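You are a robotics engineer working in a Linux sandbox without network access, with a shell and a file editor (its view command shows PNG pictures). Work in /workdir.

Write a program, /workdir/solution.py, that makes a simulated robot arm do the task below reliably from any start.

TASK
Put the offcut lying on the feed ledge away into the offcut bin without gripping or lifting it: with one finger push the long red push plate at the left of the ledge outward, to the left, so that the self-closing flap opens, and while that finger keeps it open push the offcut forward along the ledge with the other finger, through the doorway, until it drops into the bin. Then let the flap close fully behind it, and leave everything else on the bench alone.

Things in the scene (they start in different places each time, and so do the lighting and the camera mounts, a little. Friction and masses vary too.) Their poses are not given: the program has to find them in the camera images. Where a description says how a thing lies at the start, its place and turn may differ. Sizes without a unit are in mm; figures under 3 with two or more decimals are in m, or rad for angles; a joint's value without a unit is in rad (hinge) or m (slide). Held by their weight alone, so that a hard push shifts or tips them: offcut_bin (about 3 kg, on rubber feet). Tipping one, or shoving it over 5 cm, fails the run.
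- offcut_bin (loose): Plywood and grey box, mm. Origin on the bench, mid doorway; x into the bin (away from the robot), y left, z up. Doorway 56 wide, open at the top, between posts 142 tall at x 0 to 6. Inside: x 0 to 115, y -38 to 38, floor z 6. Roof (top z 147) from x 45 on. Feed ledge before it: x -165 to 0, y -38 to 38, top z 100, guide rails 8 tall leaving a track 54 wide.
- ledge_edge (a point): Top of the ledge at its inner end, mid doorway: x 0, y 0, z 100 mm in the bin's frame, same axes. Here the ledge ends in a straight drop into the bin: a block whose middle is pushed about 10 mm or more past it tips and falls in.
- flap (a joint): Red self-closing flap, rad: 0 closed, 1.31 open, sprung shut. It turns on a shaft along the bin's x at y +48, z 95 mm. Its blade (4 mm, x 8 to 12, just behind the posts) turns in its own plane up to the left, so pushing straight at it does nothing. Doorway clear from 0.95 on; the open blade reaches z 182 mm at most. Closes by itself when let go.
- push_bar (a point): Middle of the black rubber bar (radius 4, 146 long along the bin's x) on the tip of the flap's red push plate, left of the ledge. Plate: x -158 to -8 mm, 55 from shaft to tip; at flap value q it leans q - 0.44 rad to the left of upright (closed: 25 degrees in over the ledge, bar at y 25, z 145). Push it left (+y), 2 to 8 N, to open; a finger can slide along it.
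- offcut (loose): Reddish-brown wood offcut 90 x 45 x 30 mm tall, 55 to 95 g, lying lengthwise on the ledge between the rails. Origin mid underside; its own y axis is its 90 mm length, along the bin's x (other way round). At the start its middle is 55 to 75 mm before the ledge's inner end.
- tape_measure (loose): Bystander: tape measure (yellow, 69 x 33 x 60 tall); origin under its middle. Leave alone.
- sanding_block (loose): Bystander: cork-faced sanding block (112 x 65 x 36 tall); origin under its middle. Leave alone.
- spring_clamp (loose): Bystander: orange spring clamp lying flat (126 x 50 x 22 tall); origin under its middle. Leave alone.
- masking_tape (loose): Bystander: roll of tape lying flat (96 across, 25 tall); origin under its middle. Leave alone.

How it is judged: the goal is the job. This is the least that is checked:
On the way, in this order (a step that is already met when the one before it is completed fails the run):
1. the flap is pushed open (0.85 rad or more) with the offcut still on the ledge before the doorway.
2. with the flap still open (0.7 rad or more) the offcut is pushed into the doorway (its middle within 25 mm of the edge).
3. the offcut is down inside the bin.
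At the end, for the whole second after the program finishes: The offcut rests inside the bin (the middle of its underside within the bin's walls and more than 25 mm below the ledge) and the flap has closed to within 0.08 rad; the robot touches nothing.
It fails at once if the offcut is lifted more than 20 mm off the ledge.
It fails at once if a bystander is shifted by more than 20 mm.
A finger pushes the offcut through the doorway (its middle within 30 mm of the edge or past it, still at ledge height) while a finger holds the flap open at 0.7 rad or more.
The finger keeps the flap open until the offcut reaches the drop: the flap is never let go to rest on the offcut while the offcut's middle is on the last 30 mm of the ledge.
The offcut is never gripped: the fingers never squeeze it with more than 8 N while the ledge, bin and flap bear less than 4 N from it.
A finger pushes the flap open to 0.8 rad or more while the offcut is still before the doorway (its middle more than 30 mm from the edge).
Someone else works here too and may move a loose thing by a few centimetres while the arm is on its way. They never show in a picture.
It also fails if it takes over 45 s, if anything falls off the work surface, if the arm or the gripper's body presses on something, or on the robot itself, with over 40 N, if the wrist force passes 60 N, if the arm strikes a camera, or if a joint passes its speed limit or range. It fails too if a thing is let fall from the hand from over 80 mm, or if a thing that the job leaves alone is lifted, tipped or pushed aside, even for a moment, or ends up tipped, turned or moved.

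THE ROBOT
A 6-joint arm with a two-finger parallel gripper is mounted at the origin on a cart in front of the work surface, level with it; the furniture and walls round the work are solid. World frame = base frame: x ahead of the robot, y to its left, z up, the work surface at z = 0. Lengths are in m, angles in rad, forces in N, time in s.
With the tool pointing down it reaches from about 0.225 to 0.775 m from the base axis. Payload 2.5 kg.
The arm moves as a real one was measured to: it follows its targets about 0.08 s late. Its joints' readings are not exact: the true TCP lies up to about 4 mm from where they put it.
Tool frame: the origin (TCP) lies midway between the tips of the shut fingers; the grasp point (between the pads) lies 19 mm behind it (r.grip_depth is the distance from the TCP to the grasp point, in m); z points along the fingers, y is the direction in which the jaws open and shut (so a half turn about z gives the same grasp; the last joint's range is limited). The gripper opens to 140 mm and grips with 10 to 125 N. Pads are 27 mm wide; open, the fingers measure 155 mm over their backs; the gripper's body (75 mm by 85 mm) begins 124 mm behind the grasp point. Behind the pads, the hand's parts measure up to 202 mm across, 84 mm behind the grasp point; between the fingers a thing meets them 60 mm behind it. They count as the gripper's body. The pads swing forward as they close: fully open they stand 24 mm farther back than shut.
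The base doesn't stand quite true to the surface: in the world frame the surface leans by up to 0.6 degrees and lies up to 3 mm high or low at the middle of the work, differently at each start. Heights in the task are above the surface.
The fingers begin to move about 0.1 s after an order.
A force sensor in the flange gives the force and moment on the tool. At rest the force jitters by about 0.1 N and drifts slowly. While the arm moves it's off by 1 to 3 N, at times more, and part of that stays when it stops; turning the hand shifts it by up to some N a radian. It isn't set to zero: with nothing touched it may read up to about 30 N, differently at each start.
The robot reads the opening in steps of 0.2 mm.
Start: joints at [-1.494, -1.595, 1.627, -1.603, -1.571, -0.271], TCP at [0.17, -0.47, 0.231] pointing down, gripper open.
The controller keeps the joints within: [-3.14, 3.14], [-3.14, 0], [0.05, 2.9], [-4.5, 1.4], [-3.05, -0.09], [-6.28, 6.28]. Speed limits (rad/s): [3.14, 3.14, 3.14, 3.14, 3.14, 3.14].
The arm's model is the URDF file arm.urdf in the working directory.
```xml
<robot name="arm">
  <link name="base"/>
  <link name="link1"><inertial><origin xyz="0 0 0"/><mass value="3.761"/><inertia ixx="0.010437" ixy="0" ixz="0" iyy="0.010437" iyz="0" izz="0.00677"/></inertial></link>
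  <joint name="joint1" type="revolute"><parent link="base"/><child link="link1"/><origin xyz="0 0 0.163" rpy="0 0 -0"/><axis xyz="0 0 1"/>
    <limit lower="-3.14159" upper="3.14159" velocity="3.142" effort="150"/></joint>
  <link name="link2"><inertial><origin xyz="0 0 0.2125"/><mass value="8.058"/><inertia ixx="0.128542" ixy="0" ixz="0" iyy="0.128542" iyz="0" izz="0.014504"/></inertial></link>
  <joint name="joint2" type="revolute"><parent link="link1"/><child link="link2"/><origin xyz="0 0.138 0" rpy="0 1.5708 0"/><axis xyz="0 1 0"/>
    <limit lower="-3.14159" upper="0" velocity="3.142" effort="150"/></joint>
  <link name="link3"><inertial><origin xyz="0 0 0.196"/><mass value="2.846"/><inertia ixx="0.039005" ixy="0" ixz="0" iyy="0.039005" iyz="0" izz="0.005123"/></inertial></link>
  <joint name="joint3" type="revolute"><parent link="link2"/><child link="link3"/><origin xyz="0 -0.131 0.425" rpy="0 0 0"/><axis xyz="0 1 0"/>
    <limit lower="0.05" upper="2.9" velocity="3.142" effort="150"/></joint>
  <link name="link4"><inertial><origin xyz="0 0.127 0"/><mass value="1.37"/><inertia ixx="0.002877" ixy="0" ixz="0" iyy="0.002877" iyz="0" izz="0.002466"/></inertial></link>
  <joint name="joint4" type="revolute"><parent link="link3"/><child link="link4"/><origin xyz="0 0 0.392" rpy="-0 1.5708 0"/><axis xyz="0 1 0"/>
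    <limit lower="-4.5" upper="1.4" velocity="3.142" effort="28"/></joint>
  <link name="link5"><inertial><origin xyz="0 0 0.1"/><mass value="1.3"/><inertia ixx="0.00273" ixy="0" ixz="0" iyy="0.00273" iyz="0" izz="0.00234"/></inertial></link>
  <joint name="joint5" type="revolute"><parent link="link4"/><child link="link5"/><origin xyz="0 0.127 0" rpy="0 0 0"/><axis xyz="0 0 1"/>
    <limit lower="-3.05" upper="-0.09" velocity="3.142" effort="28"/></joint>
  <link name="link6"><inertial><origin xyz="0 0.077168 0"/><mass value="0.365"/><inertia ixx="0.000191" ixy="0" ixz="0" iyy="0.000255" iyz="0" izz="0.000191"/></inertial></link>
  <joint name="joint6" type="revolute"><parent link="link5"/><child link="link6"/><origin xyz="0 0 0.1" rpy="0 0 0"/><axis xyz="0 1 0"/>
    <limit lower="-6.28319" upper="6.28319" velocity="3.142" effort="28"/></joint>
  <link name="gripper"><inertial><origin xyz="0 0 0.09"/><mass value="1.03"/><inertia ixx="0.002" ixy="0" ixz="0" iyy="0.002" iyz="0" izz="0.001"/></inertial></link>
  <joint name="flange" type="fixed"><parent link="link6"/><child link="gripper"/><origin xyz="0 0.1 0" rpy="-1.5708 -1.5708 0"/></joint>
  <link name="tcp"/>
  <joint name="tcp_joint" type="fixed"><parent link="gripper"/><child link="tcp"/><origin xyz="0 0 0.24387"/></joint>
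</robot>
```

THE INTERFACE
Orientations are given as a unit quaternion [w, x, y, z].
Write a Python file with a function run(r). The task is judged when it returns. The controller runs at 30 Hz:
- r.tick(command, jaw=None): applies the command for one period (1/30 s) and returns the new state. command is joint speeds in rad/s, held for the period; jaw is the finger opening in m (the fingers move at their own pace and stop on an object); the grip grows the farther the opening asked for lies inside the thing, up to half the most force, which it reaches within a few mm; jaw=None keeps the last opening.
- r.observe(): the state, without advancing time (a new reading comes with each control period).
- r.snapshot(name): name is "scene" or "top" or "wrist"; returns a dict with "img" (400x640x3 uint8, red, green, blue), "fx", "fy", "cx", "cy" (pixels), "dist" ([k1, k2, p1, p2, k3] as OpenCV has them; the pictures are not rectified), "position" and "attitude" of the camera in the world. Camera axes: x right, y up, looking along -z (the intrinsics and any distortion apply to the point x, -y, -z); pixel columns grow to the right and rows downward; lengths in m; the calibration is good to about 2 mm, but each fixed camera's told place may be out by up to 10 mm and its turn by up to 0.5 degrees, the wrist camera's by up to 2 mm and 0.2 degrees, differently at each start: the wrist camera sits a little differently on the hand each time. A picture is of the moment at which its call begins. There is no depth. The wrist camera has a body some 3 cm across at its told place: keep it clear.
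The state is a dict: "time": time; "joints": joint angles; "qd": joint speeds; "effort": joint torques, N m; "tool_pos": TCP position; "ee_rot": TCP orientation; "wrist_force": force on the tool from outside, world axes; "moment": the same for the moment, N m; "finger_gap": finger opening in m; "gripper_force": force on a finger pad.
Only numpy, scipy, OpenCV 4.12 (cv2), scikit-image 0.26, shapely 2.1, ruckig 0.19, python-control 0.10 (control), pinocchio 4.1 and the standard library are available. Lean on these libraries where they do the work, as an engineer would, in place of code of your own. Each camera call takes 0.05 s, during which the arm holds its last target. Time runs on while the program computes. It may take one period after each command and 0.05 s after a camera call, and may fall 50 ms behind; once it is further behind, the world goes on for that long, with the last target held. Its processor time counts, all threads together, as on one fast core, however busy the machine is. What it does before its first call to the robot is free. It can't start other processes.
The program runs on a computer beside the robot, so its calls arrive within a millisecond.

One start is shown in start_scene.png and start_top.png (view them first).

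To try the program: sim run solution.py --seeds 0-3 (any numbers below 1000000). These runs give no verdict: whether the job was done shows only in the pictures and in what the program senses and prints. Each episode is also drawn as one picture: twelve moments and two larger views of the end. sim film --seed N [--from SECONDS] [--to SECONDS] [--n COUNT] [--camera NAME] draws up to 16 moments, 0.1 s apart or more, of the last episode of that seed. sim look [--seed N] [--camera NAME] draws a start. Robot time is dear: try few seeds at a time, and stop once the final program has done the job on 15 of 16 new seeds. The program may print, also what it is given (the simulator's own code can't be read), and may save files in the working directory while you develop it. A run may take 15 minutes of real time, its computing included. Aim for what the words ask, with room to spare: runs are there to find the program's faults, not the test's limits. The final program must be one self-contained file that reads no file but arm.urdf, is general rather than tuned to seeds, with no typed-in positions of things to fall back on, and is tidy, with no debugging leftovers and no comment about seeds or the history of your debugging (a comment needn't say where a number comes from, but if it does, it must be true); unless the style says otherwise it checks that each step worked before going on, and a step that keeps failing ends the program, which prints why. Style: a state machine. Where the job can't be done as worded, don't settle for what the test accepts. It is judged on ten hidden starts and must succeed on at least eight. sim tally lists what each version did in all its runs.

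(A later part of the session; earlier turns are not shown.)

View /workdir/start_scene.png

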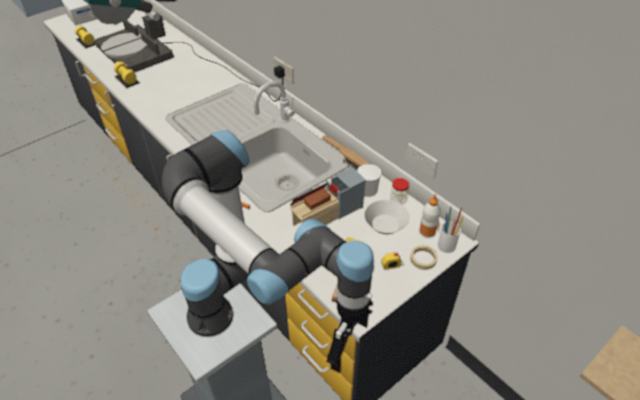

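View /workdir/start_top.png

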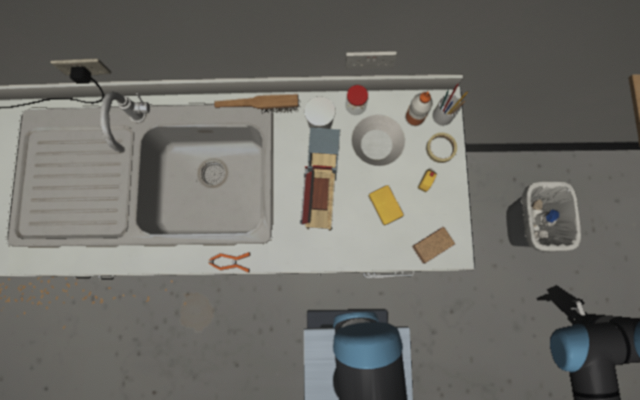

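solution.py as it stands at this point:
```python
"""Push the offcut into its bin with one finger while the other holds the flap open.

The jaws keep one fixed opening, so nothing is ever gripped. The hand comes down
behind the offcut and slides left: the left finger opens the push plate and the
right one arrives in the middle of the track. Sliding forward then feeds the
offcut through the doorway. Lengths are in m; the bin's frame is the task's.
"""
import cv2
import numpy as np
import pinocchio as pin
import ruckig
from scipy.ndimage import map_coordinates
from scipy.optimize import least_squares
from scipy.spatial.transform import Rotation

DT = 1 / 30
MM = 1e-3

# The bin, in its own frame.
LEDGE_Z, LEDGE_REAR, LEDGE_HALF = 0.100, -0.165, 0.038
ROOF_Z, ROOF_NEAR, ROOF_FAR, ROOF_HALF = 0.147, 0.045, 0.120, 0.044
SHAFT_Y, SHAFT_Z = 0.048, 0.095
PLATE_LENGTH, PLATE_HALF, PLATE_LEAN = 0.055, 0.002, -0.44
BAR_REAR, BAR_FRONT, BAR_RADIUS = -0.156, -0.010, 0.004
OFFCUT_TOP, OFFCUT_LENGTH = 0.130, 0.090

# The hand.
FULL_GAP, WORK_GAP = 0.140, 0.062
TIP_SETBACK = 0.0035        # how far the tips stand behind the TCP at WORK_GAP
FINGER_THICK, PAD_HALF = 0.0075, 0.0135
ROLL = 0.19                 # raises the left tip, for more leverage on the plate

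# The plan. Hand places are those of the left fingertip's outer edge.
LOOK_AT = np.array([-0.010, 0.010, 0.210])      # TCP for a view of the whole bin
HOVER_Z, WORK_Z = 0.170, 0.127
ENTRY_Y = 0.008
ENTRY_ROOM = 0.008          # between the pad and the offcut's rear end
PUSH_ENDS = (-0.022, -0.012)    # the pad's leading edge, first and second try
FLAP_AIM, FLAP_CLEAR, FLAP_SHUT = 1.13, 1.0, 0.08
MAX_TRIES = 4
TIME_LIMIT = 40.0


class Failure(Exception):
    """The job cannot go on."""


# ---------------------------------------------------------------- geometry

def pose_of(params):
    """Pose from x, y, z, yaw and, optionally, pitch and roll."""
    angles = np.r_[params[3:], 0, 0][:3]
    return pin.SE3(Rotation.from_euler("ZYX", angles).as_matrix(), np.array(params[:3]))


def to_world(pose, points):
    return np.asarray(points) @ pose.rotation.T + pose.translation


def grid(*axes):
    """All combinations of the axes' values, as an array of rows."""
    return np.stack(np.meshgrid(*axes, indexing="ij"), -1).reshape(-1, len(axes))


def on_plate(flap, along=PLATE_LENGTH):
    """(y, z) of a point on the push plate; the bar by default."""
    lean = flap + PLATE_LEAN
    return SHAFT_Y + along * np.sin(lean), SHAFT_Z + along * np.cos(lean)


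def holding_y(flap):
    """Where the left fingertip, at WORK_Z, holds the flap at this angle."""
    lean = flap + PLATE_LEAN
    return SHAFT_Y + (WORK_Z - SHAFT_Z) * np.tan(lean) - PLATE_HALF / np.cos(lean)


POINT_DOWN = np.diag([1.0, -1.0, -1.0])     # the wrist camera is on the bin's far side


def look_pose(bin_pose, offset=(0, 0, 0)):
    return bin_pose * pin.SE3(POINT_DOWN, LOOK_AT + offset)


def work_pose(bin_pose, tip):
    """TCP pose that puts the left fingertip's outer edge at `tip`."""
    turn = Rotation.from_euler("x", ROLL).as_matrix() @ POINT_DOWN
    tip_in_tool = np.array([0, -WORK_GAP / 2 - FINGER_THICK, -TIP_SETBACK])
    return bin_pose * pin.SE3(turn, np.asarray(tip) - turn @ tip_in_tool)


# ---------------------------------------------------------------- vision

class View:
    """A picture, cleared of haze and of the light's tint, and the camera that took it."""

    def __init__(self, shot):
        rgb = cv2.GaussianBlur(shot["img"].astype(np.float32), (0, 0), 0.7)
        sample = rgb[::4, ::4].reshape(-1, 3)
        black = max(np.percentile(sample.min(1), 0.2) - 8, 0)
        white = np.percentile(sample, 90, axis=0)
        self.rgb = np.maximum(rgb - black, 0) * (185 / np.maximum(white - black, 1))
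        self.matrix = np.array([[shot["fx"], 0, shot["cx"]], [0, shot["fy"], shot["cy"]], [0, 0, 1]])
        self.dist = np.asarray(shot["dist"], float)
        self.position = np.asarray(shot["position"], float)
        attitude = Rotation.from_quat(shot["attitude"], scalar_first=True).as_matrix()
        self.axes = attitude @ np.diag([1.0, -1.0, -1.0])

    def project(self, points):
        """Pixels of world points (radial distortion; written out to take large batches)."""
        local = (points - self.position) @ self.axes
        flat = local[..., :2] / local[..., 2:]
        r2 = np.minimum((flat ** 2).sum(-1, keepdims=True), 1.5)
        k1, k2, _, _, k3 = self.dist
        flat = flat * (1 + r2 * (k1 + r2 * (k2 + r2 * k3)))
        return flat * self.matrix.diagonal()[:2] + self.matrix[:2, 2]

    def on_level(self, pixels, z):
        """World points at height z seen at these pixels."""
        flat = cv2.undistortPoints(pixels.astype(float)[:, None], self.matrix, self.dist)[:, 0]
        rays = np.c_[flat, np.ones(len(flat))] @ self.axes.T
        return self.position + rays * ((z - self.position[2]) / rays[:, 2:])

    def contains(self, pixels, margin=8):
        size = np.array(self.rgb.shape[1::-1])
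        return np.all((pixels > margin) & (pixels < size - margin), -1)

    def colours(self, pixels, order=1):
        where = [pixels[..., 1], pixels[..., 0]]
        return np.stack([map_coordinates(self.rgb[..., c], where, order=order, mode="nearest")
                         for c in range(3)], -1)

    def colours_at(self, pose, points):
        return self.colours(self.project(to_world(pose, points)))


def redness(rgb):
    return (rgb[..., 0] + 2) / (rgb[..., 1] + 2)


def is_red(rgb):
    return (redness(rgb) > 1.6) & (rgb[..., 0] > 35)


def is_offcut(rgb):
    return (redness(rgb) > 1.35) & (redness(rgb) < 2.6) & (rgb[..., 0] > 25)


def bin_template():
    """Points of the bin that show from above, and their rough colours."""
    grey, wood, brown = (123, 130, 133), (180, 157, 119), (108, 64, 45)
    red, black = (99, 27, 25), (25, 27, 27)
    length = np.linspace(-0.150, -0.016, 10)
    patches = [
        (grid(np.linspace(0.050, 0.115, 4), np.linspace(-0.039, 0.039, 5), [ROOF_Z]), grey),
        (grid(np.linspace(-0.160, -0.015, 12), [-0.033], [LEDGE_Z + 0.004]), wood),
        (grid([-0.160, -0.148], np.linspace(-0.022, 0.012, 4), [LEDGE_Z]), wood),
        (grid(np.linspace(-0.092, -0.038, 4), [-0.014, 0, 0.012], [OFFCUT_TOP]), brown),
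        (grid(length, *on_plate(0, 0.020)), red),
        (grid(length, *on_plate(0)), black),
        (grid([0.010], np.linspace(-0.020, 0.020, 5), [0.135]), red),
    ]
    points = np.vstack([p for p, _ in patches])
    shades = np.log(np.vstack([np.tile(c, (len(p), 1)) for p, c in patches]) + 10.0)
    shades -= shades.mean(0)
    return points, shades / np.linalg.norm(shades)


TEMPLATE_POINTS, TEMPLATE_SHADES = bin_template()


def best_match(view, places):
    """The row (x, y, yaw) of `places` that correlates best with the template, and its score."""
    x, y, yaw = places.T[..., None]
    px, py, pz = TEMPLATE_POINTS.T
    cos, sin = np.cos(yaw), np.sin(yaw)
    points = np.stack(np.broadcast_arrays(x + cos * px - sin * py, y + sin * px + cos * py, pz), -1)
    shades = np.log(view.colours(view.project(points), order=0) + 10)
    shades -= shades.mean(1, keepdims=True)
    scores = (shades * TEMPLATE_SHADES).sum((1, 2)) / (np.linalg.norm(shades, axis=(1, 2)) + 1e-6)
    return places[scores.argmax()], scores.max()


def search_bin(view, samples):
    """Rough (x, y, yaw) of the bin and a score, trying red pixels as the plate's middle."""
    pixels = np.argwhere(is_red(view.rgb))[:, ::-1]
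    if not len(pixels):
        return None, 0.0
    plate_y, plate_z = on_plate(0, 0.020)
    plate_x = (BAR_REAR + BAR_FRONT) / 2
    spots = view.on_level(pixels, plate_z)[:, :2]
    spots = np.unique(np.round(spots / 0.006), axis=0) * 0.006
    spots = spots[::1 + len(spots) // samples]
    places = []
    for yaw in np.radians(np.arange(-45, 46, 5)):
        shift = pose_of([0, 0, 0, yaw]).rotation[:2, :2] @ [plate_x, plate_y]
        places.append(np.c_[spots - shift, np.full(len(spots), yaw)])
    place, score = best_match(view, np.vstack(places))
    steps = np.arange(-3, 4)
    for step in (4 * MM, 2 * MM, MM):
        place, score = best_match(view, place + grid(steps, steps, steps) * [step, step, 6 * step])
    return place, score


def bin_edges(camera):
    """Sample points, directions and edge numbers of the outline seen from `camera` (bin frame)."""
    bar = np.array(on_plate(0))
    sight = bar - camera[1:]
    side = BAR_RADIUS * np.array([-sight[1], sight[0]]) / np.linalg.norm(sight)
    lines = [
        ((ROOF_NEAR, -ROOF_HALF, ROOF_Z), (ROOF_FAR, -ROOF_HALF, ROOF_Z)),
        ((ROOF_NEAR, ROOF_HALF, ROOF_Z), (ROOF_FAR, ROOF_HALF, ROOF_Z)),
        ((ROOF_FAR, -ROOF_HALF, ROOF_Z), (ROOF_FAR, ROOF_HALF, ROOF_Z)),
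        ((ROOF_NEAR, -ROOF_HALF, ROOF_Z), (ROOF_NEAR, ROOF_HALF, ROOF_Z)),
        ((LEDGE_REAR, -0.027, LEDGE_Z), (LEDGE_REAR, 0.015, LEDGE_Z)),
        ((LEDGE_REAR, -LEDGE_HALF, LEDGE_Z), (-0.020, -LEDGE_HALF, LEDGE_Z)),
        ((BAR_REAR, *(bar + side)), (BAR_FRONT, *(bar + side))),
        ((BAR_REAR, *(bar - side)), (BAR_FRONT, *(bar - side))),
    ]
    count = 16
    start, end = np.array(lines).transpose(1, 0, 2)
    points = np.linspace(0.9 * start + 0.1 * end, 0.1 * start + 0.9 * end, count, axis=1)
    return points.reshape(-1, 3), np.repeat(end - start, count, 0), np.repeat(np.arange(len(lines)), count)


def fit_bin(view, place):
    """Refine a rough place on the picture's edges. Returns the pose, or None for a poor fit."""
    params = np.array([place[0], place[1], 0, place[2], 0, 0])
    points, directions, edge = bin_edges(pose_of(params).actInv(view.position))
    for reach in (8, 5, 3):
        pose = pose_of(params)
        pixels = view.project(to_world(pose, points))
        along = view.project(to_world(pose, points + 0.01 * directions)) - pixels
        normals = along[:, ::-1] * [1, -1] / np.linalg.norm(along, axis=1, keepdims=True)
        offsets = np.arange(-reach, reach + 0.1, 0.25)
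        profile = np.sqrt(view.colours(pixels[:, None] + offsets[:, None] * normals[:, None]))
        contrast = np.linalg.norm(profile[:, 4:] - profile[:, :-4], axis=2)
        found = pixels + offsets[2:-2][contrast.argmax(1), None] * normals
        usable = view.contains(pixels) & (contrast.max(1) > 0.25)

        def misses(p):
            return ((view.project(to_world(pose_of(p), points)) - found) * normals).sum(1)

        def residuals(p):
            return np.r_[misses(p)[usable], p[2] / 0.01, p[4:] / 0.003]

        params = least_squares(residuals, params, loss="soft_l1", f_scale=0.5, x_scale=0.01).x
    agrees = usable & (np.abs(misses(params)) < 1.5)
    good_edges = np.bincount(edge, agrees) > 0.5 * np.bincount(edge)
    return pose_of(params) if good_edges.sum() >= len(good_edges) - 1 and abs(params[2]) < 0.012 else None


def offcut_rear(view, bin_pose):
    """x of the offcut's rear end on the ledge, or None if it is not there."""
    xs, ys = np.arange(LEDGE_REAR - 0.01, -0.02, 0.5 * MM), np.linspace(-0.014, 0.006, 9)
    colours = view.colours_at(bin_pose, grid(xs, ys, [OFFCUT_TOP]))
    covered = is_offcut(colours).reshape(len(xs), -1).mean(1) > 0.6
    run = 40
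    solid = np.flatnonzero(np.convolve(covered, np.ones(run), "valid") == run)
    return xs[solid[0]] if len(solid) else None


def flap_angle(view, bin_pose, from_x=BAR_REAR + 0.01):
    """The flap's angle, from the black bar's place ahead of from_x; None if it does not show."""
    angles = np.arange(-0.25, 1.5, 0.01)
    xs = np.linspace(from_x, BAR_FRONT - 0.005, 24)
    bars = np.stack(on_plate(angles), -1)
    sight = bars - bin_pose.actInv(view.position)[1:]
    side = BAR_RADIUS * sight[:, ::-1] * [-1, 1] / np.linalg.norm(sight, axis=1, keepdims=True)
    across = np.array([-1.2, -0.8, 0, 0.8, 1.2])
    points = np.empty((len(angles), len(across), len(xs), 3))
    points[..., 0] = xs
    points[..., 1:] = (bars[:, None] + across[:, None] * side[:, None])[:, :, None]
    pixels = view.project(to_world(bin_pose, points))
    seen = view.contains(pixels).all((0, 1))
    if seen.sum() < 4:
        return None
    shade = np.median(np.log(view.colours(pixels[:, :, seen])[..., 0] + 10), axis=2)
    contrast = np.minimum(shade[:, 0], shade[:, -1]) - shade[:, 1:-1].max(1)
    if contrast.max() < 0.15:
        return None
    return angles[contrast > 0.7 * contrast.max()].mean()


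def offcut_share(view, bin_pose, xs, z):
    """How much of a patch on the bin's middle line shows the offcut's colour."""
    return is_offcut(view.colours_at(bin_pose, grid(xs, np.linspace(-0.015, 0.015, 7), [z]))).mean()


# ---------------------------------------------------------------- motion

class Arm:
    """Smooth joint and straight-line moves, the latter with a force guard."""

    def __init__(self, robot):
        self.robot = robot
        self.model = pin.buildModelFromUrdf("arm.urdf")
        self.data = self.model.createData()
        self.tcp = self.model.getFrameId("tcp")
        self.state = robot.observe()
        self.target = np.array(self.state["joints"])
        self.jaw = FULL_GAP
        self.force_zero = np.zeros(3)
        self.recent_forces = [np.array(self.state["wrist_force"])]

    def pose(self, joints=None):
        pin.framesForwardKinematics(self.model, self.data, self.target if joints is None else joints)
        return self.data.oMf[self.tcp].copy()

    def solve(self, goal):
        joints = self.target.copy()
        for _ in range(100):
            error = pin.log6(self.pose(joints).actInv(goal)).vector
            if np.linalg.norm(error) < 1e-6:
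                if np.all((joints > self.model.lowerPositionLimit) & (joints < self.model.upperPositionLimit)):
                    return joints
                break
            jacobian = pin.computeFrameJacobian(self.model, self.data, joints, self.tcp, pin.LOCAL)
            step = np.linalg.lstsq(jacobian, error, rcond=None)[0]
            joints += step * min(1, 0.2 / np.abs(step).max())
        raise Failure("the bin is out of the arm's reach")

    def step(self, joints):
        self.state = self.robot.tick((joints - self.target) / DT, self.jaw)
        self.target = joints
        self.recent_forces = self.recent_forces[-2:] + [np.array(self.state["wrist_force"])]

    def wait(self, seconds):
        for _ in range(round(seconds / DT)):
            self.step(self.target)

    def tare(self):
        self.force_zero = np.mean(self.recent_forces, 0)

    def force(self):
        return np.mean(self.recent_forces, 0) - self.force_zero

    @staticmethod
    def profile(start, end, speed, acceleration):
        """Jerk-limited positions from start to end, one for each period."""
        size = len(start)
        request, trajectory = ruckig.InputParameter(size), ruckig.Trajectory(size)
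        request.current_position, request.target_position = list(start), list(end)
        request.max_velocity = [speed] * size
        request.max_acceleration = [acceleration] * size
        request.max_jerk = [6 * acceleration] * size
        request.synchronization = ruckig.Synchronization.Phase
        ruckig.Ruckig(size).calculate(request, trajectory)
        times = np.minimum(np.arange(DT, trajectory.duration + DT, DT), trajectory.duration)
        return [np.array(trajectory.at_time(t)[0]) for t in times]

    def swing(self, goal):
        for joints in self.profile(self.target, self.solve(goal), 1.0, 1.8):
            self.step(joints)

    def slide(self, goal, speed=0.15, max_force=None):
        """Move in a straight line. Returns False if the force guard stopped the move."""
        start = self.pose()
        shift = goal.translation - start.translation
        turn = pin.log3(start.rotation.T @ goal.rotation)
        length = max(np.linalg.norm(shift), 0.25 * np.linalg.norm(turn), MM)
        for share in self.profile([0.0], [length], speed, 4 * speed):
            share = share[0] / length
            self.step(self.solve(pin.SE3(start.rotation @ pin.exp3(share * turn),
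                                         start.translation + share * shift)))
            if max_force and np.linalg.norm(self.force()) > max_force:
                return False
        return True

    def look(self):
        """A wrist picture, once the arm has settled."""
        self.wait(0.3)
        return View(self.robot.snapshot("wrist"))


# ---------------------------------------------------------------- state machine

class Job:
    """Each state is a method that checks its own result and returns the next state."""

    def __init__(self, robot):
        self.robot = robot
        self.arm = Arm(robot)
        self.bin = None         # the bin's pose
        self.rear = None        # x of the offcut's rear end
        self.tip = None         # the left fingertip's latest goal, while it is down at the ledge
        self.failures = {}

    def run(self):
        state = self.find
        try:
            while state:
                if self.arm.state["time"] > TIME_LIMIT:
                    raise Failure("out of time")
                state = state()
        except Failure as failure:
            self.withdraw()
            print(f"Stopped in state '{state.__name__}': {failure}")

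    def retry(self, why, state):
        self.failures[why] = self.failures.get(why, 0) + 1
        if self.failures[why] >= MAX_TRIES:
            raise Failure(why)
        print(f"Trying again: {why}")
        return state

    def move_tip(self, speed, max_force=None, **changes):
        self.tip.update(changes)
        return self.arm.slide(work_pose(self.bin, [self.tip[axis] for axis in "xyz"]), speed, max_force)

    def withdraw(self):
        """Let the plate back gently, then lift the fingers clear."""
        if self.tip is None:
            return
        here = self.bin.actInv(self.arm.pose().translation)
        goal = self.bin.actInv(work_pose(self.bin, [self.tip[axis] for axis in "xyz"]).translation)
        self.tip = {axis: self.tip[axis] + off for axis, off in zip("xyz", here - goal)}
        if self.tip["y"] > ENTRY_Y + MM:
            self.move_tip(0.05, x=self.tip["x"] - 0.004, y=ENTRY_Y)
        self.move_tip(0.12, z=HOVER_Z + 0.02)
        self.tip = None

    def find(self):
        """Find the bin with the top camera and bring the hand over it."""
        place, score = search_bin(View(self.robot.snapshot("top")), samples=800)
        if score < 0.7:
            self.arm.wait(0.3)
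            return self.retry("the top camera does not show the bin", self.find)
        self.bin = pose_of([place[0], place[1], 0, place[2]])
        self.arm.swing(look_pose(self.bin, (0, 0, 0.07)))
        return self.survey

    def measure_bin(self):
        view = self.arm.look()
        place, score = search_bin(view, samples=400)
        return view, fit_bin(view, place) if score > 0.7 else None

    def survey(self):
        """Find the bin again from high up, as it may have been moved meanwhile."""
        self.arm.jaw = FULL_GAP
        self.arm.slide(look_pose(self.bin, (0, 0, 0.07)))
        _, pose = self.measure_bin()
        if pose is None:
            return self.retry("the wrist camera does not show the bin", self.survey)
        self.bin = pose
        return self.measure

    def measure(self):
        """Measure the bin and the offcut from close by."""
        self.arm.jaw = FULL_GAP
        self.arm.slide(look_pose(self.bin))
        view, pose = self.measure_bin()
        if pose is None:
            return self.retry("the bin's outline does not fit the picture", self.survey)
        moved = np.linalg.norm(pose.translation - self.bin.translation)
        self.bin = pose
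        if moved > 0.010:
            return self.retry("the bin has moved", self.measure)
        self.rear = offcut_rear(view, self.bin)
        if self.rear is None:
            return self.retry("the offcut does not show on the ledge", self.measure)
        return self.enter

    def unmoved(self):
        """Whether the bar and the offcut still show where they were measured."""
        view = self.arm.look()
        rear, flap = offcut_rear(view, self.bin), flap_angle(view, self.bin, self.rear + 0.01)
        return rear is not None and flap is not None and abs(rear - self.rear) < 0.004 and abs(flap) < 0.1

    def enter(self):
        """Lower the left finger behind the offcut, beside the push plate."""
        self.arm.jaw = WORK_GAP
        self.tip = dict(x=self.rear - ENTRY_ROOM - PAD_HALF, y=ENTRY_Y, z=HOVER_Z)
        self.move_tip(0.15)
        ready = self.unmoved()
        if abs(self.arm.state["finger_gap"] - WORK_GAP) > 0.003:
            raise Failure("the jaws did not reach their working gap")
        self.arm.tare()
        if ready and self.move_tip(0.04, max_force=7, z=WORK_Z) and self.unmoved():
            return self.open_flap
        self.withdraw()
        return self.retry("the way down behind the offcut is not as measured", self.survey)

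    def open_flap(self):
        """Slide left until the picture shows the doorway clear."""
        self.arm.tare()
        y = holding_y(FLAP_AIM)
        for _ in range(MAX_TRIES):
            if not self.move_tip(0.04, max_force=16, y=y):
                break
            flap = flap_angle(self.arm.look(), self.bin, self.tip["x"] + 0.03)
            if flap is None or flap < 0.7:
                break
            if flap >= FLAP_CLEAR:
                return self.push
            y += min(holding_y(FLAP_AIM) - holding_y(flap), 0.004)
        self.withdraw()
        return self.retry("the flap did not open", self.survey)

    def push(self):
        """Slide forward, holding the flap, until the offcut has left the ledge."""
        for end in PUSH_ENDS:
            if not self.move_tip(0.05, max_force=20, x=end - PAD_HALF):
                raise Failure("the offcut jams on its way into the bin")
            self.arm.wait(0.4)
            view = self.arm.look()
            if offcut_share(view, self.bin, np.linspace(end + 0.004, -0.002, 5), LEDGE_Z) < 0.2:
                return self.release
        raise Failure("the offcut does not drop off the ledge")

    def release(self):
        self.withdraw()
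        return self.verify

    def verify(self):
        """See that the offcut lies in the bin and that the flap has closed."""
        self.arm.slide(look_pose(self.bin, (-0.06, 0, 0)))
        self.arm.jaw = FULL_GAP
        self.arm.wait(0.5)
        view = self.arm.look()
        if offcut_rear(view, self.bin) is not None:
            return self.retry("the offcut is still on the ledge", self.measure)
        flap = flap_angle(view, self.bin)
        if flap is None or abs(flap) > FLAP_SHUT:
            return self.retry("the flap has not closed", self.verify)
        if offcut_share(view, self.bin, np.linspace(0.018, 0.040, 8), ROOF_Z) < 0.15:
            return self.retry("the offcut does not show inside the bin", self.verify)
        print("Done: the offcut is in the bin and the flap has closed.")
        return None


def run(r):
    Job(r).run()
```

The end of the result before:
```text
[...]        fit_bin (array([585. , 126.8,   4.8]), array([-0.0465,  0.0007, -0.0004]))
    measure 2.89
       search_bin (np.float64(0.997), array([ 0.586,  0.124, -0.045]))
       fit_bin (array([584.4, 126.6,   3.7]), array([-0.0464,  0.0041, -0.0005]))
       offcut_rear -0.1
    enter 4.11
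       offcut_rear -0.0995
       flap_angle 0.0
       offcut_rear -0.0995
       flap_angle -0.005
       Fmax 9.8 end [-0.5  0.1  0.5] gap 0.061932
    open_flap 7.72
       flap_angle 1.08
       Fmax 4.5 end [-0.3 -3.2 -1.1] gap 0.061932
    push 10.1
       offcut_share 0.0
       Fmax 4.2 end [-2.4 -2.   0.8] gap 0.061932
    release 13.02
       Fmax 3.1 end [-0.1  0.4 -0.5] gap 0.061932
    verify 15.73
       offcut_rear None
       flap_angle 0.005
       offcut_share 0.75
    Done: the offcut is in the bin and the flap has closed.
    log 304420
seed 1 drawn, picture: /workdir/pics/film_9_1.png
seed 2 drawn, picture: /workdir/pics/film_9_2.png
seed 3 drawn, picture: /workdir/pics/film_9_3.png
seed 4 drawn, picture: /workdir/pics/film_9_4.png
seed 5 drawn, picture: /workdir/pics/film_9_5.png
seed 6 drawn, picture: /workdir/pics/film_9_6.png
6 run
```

```bash
cd /workdir; cat > t2.py <<'E'
import pickle,sys
from solution import *
T=[]
for key,i in [(322356,1),(322356,3),(298046,1),(301231,1)]:
    L=pickle.load(open(f'd/log_{key}.pkl','rb'));c=L['shots'][i][1];v=View(c);p,s=search_bin(v,400);P=fit_bin(v,p)
    im=cv2.resize(np.clip(v.rgb,0,255).astype('uint8')[:,240:410,::-1],None,fx=3,fy=3,interpolation=cv2.INTER_CUBIC)
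    for Q,col in((pose_of([p[0],p[1],0,p[2]]),(255,0,0)),(P,(0,255,0))):
        if Q is None: continue
        for u in v.project(to_world(Q,bin_edges(Q.actInv(v.position))[0])): cv2.circle(im,(int((u[0]-240)*3+1.5),int(u[1]*3+1.5)),2,col,-1)
    T.append(im)
cv2.imwrite('pics/m.png',np.hstack(T))
E
python t2.py
```

View /workdir/pics/m.png

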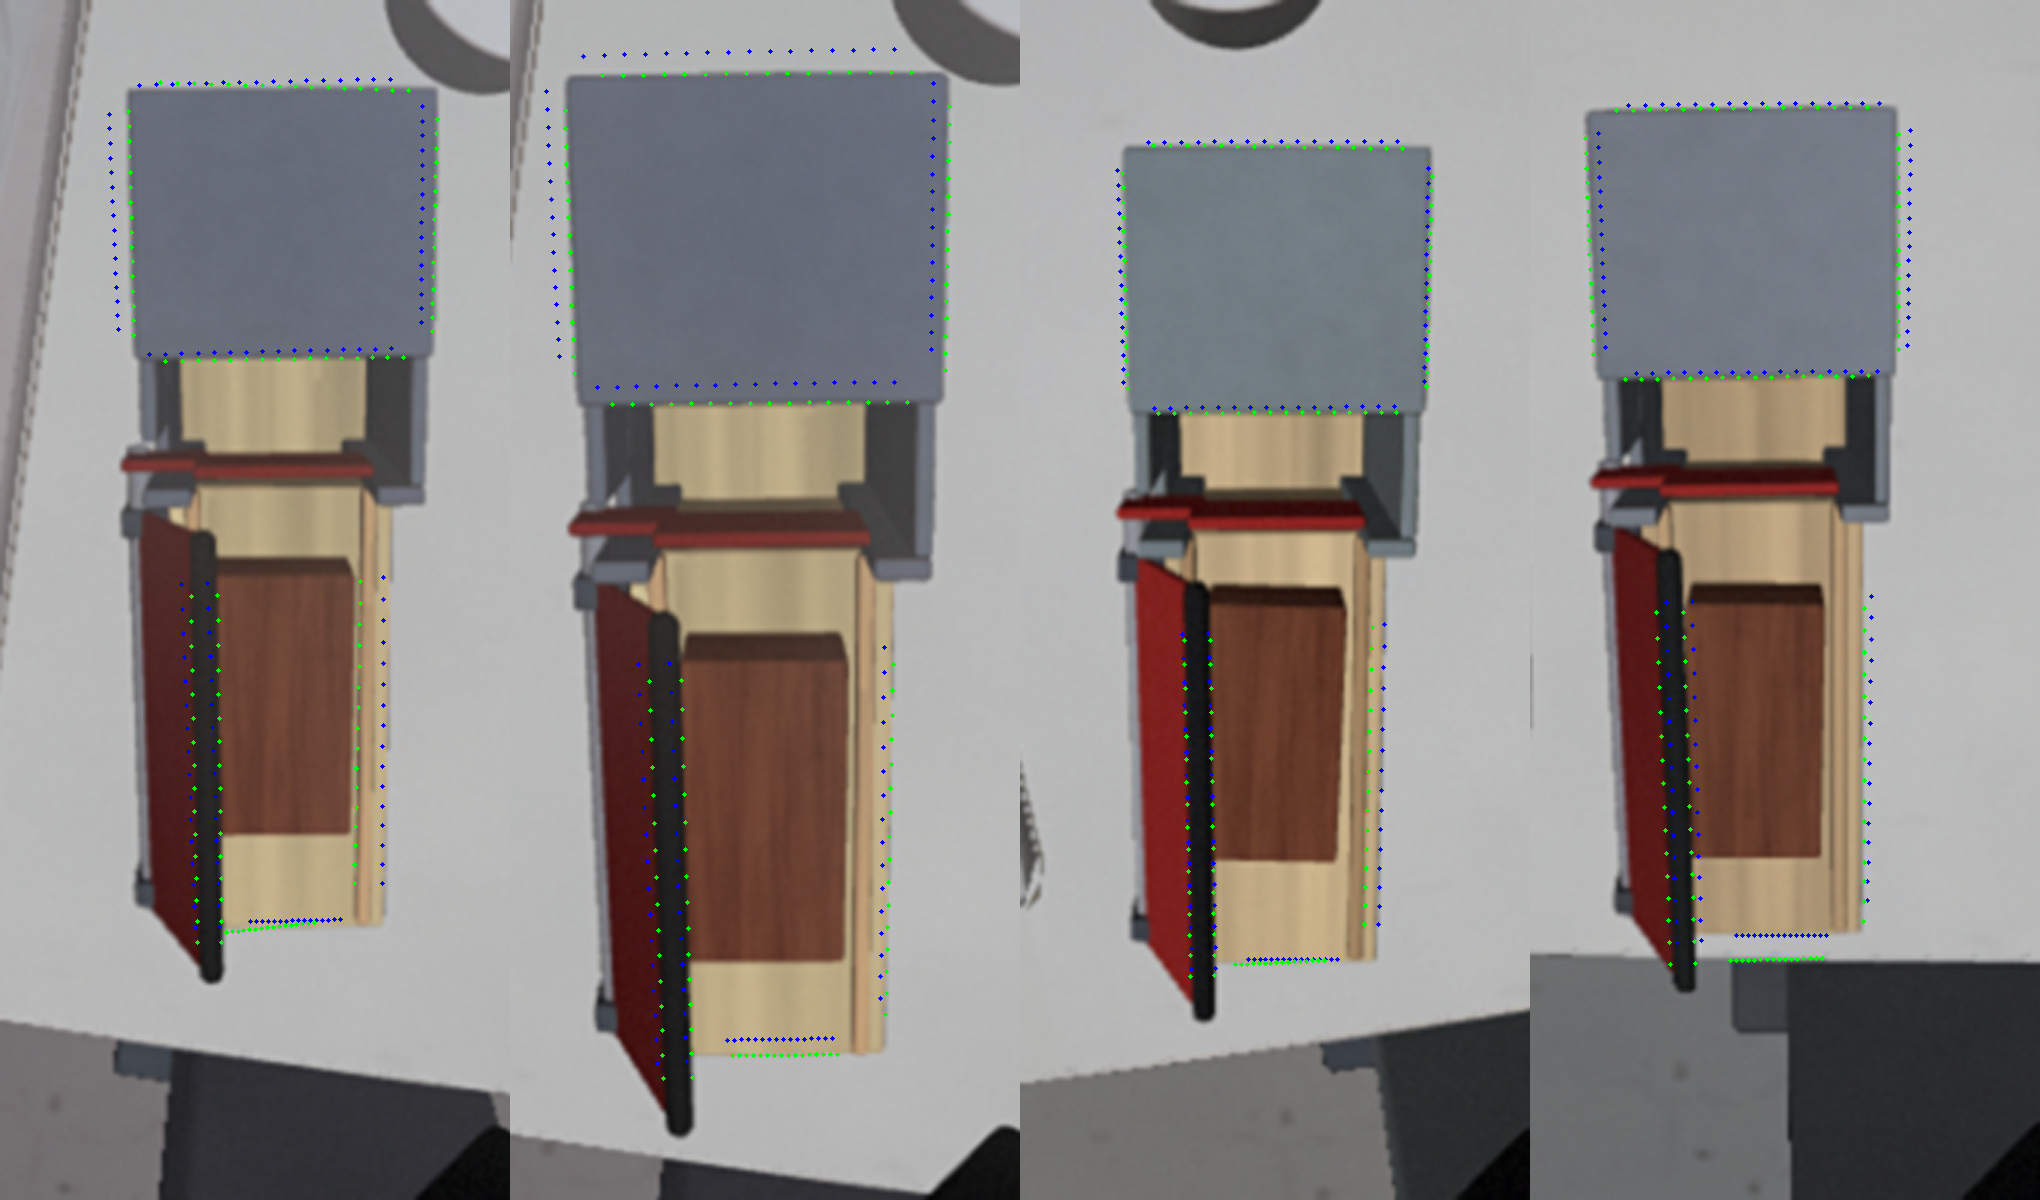

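```bash
cd /workdir; python - <<'E'
s=open('solution.py').read()
s=s.replace('''    """Pose from x, y, z, yaw and, optionally, pitch and roll."""
    angles = np.r_[params[3:], 0, 0][:3]
    return pin.SE3(Rotation.from_euler("ZYX", angles).as_matrix(), np.array(params[:3]))''','''    """Upright pose from (x, y, z, yaw)."""
    return pin.SE3(Rotation.from_euler("z", params[3]).as_matrix(), np.array(params[:3], float))''')
a=s.index('def bin_edges');b=s.index('def offcut_rear')
s=s[:a]+'''def bin_edges(camera):
    """The outline seen from `camera` (bin frame): for each edge, its ends and whether it is plywood."""
    bar = np.array(on_plate(0))
    sight = bar - camera[1:]
    side = BAR_RADIUS * np.array([-sight[1], sight[0]]) / np.linalg.norm(sight)
    edges = [
        ((ROOF_NEAR, -ROOF_HALF, ROOF_Z), (ROOF_FAR, -ROOF_HALF, ROOF_Z), False),
        ((ROOF_NEAR, ROOF_HALF, ROOF_Z), (ROOF_FAR, ROOF_HALF, ROOF_Z), False),
        ((ROOF_FAR, -ROOF_HALF, ROOF_Z), (ROOF_FAR, ROOF_HALF, ROOF_Z), False),
        ((ROOF_NEAR, -ROOF_HALF, ROOF_Z), (ROOF_NEAR, ROOF_HALF, ROOF_Z), False),
        ((LEDGE_REAR, -0.027, LEDGE_Z), (LEDGE_REAR, 0.015, LEDGE_Z), True),
        ((LEDGE_REAR, -LEDGE_HALF, LEDGE_Z), (-0.020, -LEDGE_HALF, LEDGE_Z), True),
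        ((BAR_REAR, *(bar + side)), (BAR_FRONT, *(bar + side)), False),
        ((BAR_REAR, *(bar - side)), (BAR_FRONT, *(bar - side)), False),
    ]
    return [np.array(column) for column in zip(*edges)]


def find_edges(view, pixels, normals, plywood, reach):
    """The strongest step near each pixel along its normal, and whether it is distinct.

    Plywood edges are found by hue alone, which ignores the rails' shadows and the bench's edge.
    """
    offsets = np.arange(-reach, reach + 0.1, 0.25)
    profile = np.sqrt(view.colours(pixels[..., None, :] + offsets[:, None] * normals[..., None, :]))
    steps = profile[..., 4:, :] - profile[..., :-4, :]
    contrast = np.where(plywood[:, None, None], np.abs(steps[..., 0] - steps[..., 2]),
                        np.linalg.norm(steps, axis=-1))
    found = pixels + offsets[2:-2][contrast.argmax(-1), None] * normals
    return found, view.contains(pixels) & (contrast.max(-1) > 0.2)


def fit_bin(view, place):
    """Refine a rough place on the picture's edges. Returns the pose, or None for a poor fit."""
    params = np.array([place[0], place[1], 0, place[2]])
    start, end, plywood = bin_edges(pose_of(params).actInv(view.position))
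    points = np.linspace(0.9 * start + 0.1 * end, 0.1 * start + 0.9 * end, 16, axis=1)
    for reach in (10, 6, 3):
        pixels = view.project(to_world(pose_of(params), points))
        along = np.gradient(pixels, axis=1)
        normals = along[..., ::-1] * [1, -1] / np.linalg.norm(along, axis=-1, keepdims=True)
        found, distinct = find_edges(view, pixels, normals, plywood, reach)

        def misses(p):
            return ((view.project(to_world(pose_of(p), points)) - found) * normals).sum(-1)

        params = least_squares(lambda p: (misses(p) * distinct).ravel(), params,
                               loss="cauchy", f_scale=reach / 5, x_scale=0.01).x
    edge_fits = (distinct & (np.abs(misses(params)) < 1.5)).mean(1) > 0.5
    return pose_of(params) if (~edge_fits).sum() <= 1 and abs(params[2]) < 0.012 else None


'''+s[b:]
open('solution.py','w').write(s)
E
cat > t3.py <<'E'
import pickle,sys,glob
src=open('solution.py').read().replace("    edge_fits =","    print('   res',np.median(np.abs(misses(params)),1).round(1),distinct.mean(1).round(1),end=' ')\n    edge_fits =").replace("    if contrast.max() < 0.15","    print('   con %.2f'%contrast.max(),end=' ')\n    if contrast.max() < 0.15")
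exec(src)
np.set_printoptions(suppress=True,linewidth=200)
for f in (sys.argv[1:] or sorted(glob.glob('d/log_*'))):
    L=pickle.load(open(f,'rb'));print(f)
    for st,c,s,b in L['shots']:
        v=View(c)
        if st in('survey','measure'):
            p,sc=search_bin(v,400);P=fit_bin(v,p);print(st,P and ((P.translation*1000).round(1),pin.log3(P.rotation)[2].round(4)))
        elif st in('enter','open_flap'):
            B=pin.SE3(b);o=redness(v.colours_at(B,grid(np.linspace(-.09,-.04,9),[-.01,0],[.13])));w=redness(v.colours_at(B,grid(np.linspace(-.135,-.125,3),[-.014,-.01],[.13])))
            print(st,flap_angle(v,B,-.09),'off',o.min().round(2),o.max().round(2),'wood',np.median(w).round(2))
E
python t3.py
```

```text
d/log_288398.pkl
   res [0.3 0.2 0.5 0.5 0.  0.3 0.4 0.2] [1. 1. 1. 1. 1. 1. 1. 1.] survey (array([602.7,  78. ,  -2.4]), np.float64(-0.0857))
   res [0.2 0.3 0.6 0.4 0.  0.5 0.5 0.2] [1. 1. 1. 1. 1. 1. 1. 1.] measure (array([602.8,  77.8,  -2.3]), np.float64(-0.0852))
   con 1.33 enter 0.0050000000000002265 off 1.61 1.65 wood 1.15
   con 1.05 enter 2.220446049250313e-16 off 1.6 1.67 wood 1.13
   con 1.24 open_flap 1.1550000000000011 off 1.59 1.65 wood 1.11
d/log_298046.pkl
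   res [0.2 0.3 0.2 0.7 0.2 0.4 0.5 0.2] [1. 1. 1. 1. 1. 1. 1. 1.] survey (array([583.4, 123.5,  -0.8]), np.float64(-0.1636))
   res [0.2 0.3 0.5 0.6 0.2 0.5 0.5 0.3] [1. 1. 1. 1. 1. 1. 1. 1.] measure (array([583.3, 123.4,  -1. ]), np.float64(-0.1636))
   res [0.3 0.3 0.3 0.6 0.1 0.5 0.6 0.2] [1. 1. 1. 1. 1. 1. 1. 1.] measure (array([583.6, 123.4,  -0.6]), np.float64(-0.1633))
   con 1.46 enter 2.220446049250313e-16 off 1.64 1.7 wood 1.13
   con 0.87 enter -0.009999999999999787 off 1.61 1.68 wood 1.12
   con 1.03 open_flap 1.1200000000000012 off 1.63 1.69 wood 1.06
d/log_301231.pkl
   res [0.2 0.2 0.3 1.7 0.1 0.3 0.3 0.2] [1. 1. 1. 1. 1. 1. 1. 1.] survey (array([551.3, 158.5,  -2.6]), np.float64(0.035))
   res [0.2 0.2 0.2 1.5 0.1 0.5 0.5 0.3] [1. 1. 1. 1. 1. 1. 1. 1.] measure (array([551.2, 158.3,  -1.8]), np.float64(0.0345))
   res [0.2 0.2 0.2 1.8 0.4 0.5 0.5 0.2] [1. 1. 1. 1. 1. 1. 1. 1.] measure (array([551.1, 158.2,  -2.5]), np.float64(0.0347))
   con 1.40 enter -0.009999999999999787 off 1.61 1.68 wood 1.12
   con 0.72 enter -0.014999999999999791 off 1.62 1.68 wood 1.12
   con 1.05 open_flap 1.0600000000000012 off 1.61 1.66 wood 1.11
d/log_304420.pkl
   res [0.9 0.4 0.4 0.6 0.  0.5 0.4 0.2] [1. 1. 1. 1. 1. 1. 1. 1.] survey (array([585.1, 126.9,   4.2]), np.float64(-0.0484))
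   res [0.7 0.5 0.1 0.8 0.2 0.3 0.5 0.2] [1. 1. 1. 1. 1. 1. 1. 1.] measure (array([584.8, 126.7,   4.2]), np.float64(-0.0477))
   con 1.40 enter 2.220446049250313e-16 off 1.63 1.68 wood 1.16
   con 0.91 enter -0.004999999999999782 off 1.63 1.66 wood 1.16
   con 1.18 open_flap 1.0800000000000012 off 1.63 1.67 wood 0.97
d/log_316198.pkl
   res [0.  0.2 0.5 0.5 0.2 0.5 0.5 0.2] [1. 1. 1. 1. 1. 1. 1. 1.] survey (array([516.7, 152. ,   3.3]), np.float64(-0.1907))
   res [0.2 0.4 0.3 1.1 0.1 0.5 0.5 0.2] [1. 1. 1. 1. 1. 1. 1. 1.] measure (array([516.8, 151.6,   3.2]), np.float64(-0.1904))
   con 1.15 enter 2.220446049250313e-16 off 1.62 1.66 wood 1.14
   con 0.82 enter -0.004999999999999782 off 1.61 1.67 wood 1.14
   con 1.04 open_flap 1.115000000000001 off 1.61 1.64 wood 0.95
d/log_321672.pkl
   res [0.5 0.5 0.4 0.3 0.2 0.2 0.2 0.2] [1. 1. 1. 1. 1. 1. 1. 1.] survey (array([616.7,  90. ,   1.5]), np.float64(-0.1633))
   res [0.4 0.8 0.7 0.1 0.  0.2 0.3 0.2] [1. 1. 1. 1. 1. 1. 1. 1.] measure (array([616.8,  89.7,   1.7]), np.float64(-0.1626))
   con 1.33 enter 0.010000000000000231 off 1.61 1.66 wood 1.12
   con 0.99 enter 2.220446049250313e-16 off 1.64 1.7 wood 1.11
   con 1.45 open_flap 1.1500000000000012 off 1.63 1.66 wood 1.1
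d/log_322356.pkl
   res [0.5 0.6 0.4 0.5 0.2 0.3 0.2 0.2] [1. 1. 1. 1. 1. 1. 1. 1.] survey (array([603.3, 156.1,   0.7]), np.float64(0.1833))
   res [2.9 0.4 0.3 0.2 0.2 0.6 0.4 0.2] [1. 1. 1. 1. 1. 1. 1. 1.] measure (array([603.8, 155.1,   1.6]), np.float64(0.176))
   res [0.5 0.6 0.2 0.3 0.2 0.2 0.3 0.3] [1. 1. 1. 1. 1. 1. 1. 1.] measure (array([603.5, 155.9,   0.3]), np.float64(0.1828))
   con 0.99 enter 0.0050000000000002265 off 1.54 1.6 wood 1.1
   con 0.66 enter -0.004999999999999782 off 1.55 1.61 wood 1.09
   con 0.78 open_flap 1.1350000000000013 off 1.52 1.57 wood 1.06
```

```bash
cd /workdir; python - <<'E'
s=open('solution.py').read()
s=s.replace("(np.abs(misses(params)) < 1.5)","(np.abs(misses(params)) < 2.5)")
s=s.replace("OFFCUT_TOP, OFFCUT_LENGTH = 0.130, 0.090","OFFCUT_TOP = 0.130")
s=s.replace("import map_coordinates","import label, map_coordinates")
s=s.replace('''    run = 40
    solid = np.flatnonzero(np.convolve(covered, np.ones(run), "valid") == run)
    return xs[solid[0]] if len(solid) else None
''','''    runs, count = label(covered)
    longest = max((xs[runs == n] for n in range(1, count + 1)), key=len, default=None)
    return longest[0] if longest is not None and np.ptp(longest) > 0.030 else None
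''')
open('solution.py','w').write(s)
E
cat solution.py hook.py > dev.py; sim run dev.py --seeds 7-12 | grep -v -e drawn -e printed
```

```text
seed 7: ran (19.24 s, 0.28 s of it while the program computed)
  peaks (forces smoothed over 0.04 s; joint_speed as a share of its limit): {'wrist_N': 3.53, 'joint_speed': 0.32}
    find 0.0
       search_bin (np.float64(0.965), array([ 0.605,  0.154, -0.111]))
    survey 2.48
       search_bin (np.float64(0.992), array([ 0.608,  0.157, -0.111]))
       fit_bin (array([607.2, 157.9,   2.1]), array([-0.1063,  0.    ,  0.    ]))
    measure 3.02
       search_bin (np.float64(0.993), array([ 0.608,  0.158, -0.105]))
       fit_bin (array([606.8, 157.7,   1.6]), array([-0.106,  0.   ,  0.   ]))
       offcut_rear -0.1135
    enter 4.33
       offcut_rear -0.1135
       flap_angle 0.01
       offcut_rear -0.1135
       flap_angle 0.01
       Fmax 4.8 end [-0.1 -0.2  0.7] gap 0.061932
    open_flap 7.97
       flap_angle 1.175
       Fmax 4.2 end [-0.7 -3.1 -1. ] gap 0.061932
    push 10.36
       offcut_share 0.0
       Fmax 4.3 end [-2.4 -1.4  0.7] gap 0.061932
    release 13.54
       Fmax 2.9 end [-0.3  0.2 -1. ] gap 0.061932
    verify 16.26
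       offcut_rear None
       flap_angle 0.005
       offcut_share 0.875
    Done: the offcut is in the bin and the flap has closed.
    log 303969
seed 8: ran (18.71 s, 0.21 s of it while the program computed)
  peaks (forces smoothed over 0.04 s; joint_speed as a share of its limit): {'wrist_N': 3.21, 'joint_speed': 0.32}
    find 0.0
       search_bin (np.float64(0.958), array([0.518, 0.07 , 0.099]))
    survey 2.29
       search_bin (np.float64(0.986), array([0.52 , 0.078, 0.111]))
       fit_bin (array([518.4,  80.2,   1.6]), array([0.1159, 0.    , 0.    ]))
    measure 2.83
       search_bin (np.float64(0.989), array([0.52 , 0.081, 0.111]))
       fit_bin (array([518.3,  80.2,   1. ]), array([0.1165, 0.    , 0.    ]))
       offcut_rear -0.1015
    enter 4.08
       offcut_rear -0.1015
       flap_angle -0.005
       offcut_rear -0.1015
       flap_angle -0.01
       Fmax 8.9 end [-0.6 -0.7  0.5] gap 0.061932
    open_flap 7.67
       flap_angle 1.1
       Fmax 3.9 end [ 0.6 -3.  -0.4] gap 0.061932
    push 10.06
       offcut_share 0.0
       Fmax 3.4 end [-1.9 -1.6  1. ] gap 0.061932
    release 13.01
       Fmax 2.7 end [ 0.2  0.4 -0.7] gap 0.061932
    verify 15.72
       offcut_rear None
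       flap_angle 0.0
       offcut_share 0.8571
    Done: the offcut is in the bin and the flap has closed.
    log 293229
seed 9: ran (18.87 s, 0.2 s of it while the program computed)
  peaks (forces smoothed over 0.04 s; joint_speed as a share of its limit): {'wrist_N': 3.88, 'joint_speed': 0.32}
    find 0.0
       search_bin (np.float64(0.965), array([0.599, 0.131, 0.099]))
    survey 2.42
       search_bin (np.float64(0.964), array([0.594, 0.131, 0.093]))
       fit_bin (array([592.3, 130.6,   0. ]), array([0.1132, 0.    , 0.    ]))
    measure 2.96
       search_bin (np.float64(0.966), array([0.593, 0.133, 0.111]))
       fit_bin (array([ 5.921e+02,  1.304e+02, -3.000e-01]), array([0.1141, 0.    , 0.    ]))
       offcut_rear -0.1045
    enter 4.27
       offcut_rear -0.105
       flap_angle 0.0
       offcut_rear -0.105
       flap_angle -0.005
       Fmax 5.8 end [-0.3 -0.2  0.1] gap 0.061932
    open_flap 7.8
       flap_angle 1.09
       Fmax 4.3 end [ 0.2 -3.6 -0.7] gap 0.061932
    push 10.18
       offcut_share 0.0
       Fmax 4.5 end [-2.9 -2.4  1.1] gap 0.061932
    release 13.17
       Fmax 4.0 end [-0.1 -0.  -0.1] gap 0.061932
    verify 15.88
       offcut_rear None
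       flap_angle 0.005
       offcut_share 0.875
    Done: the offcut is in the bin and the flap has closed.
    log 297076
seed 10: ran (19.1 s, 0.3 s of it while the program computed)
  peaks (forces smoothed over 0.04 s; joint_speed as a share of its limit): {'wrist_N': 3.62, 'joint_speed': 0.32}
    find 0.0
       search_bin (np.float64(0.956), array([ 0.541,  0.142, -0.145]))
    survey 2.4
       search_bin (np.float64(0.991), array([ 0.543,  0.139, -0.145]))
       fit_bin (array([541.9, 141.6,   0.9]), array([-0.1375,  0.    ,  0.    ]))
    measure 2.93
       search_bin (np.float64(0.991), array([ 0.543,  0.139, -0.133]))
       fit_bin (array([541.9, 141.2,   1.1]), array([-0.1374,  0.    ,  0.    ]))
       offcut_rear -0.109
    enter 4.28
       offcut_rear -0.1095
       flap_angle 0.005
       offcut_rear -0.1095
       flap_angle 0.0
       Fmax 10.7 end [-0.7 -0.4  0.2] gap 0.061932
    open_flap 7.93
       flap_angle 1.185
       Fmax 4.1 end [-0.5 -3.2 -0. ] gap 0.061932
    push 10.32
       offcut_share 0.0
       Fmax 4.0 end [-2.  -1.3  1.5] gap 0.061932
    release 13.4
       Fmax 3.0 end [ 0.5 -0.1  0.1] gap 0.061932
    verify 16.12
       offcut_rear None
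       flap_angle 0.005
       offcut_share 0.8571
    Done: the offcut is in the bin and the flap has closed.
    log 312103
seed 11: ran (19.32 s, 0.23 s of it while the program computed)
  peaks (forces smoothed over 0.04 s; joint_speed as a share of its limit): {'wrist_N': 3.7, 'joint_speed': 0.32}
    find 0.0
       search_bin (np.float64(0.956), array([ 0.516,  0.152, -0.193]))
    survey 2.43
       search_bin (np.float64(0.989), array([ 0.53 ,  0.155, -0.187]))
       fit_bin (array([528. , 155.1,  -4.7]), array([-0.1868,  0.    ,  0.    ]))
    measure 2.97
       search_bin (np.float64(0.989), array([ 0.531,  0.154, -0.187]))
       fit_bin (array([528. , 155.1,  -4.4]), array([-0.1865,  0.    ,  0.    ]))
       offcut_rear -0.117
    enter 4.33
       offcut_rear -0.1165
       flap_angle 0.005
       offcut_rear -0.1165
       flap_angle -0.005
       Fmax 5.8 end [-0.5  0.1  0. ] gap 0.061932
    open_flap 7.99
       flap_angle 1.115
       Fmax 4.1 end [-1.2 -3.  -0.5] gap 0.061932
    push 10.38
       offcut_share 0.0
       Fmax 4.3 end [-2.8 -0.8  0.9] gap 0.061932
    release 13.62
       Fmax 3.3 end [ 0.1  0.1 -0.5] gap 0.061932
    verify 16.34
       offcut_rear None
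       flap_angle 0.0
       offcut_share 0.625
    Done: the offcut is in the bin and the flap has closed.
    log 282780
seed 12: ran (19.02 s, 0.22 s of it while the program computed)
  peaks (forces smoothed over 0.04 s; joint_speed as a share of its limit): {'wrist_N': 3.62, 'joint_speed': 0.32}
    find 0.0
       search_bin (np.float64(0.964), array([ 0.536,  0.089, -0.135]))
    survey 2.3
       search_bin (np.float64(0.996), array([ 0.539,  0.086, -0.111]))
       fit_bin (array([538.2,  85.8,   2.1]), array([-0.1269,  0.    ,  0.    ]))
    measure 2.83
       search_bin (np.float64(0.995), array([ 0.539,  0.086, -0.123]))
       fit_bin (array([537.9,  85.5,   1.9]), array([-0.1269,  0.    ,  0.    ]))
       offcut_rear -0.112
    enter 4.16
       offcut_rear -0.1125
       flap_angle -0.005
       offcut_rear -0.1125
       flap_angle -0.01
       Fmax 8.1 end [-0.7 -0.3  0.8] gap 0.061932
    open_flap 7.78
       flap_angle 1.085
       Fmax 4.1 end [-0.6 -3.2 -1.2] gap 0.061932
    push 10.17
       offcut_share 0.0
       Fmax 3.9 end [-2.3 -1.   0.3] gap 0.061932
    release 13.32
       Fmax 3.1 end [-0.   0.3 -0.5] gap 0.061932
    verify 16.03
       offcut_rear None
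       flap_angle 0.0
       offcut_share 0.75
    Done: the offcut is in the bin and the flap has closed.
    log 283133
6 run
```

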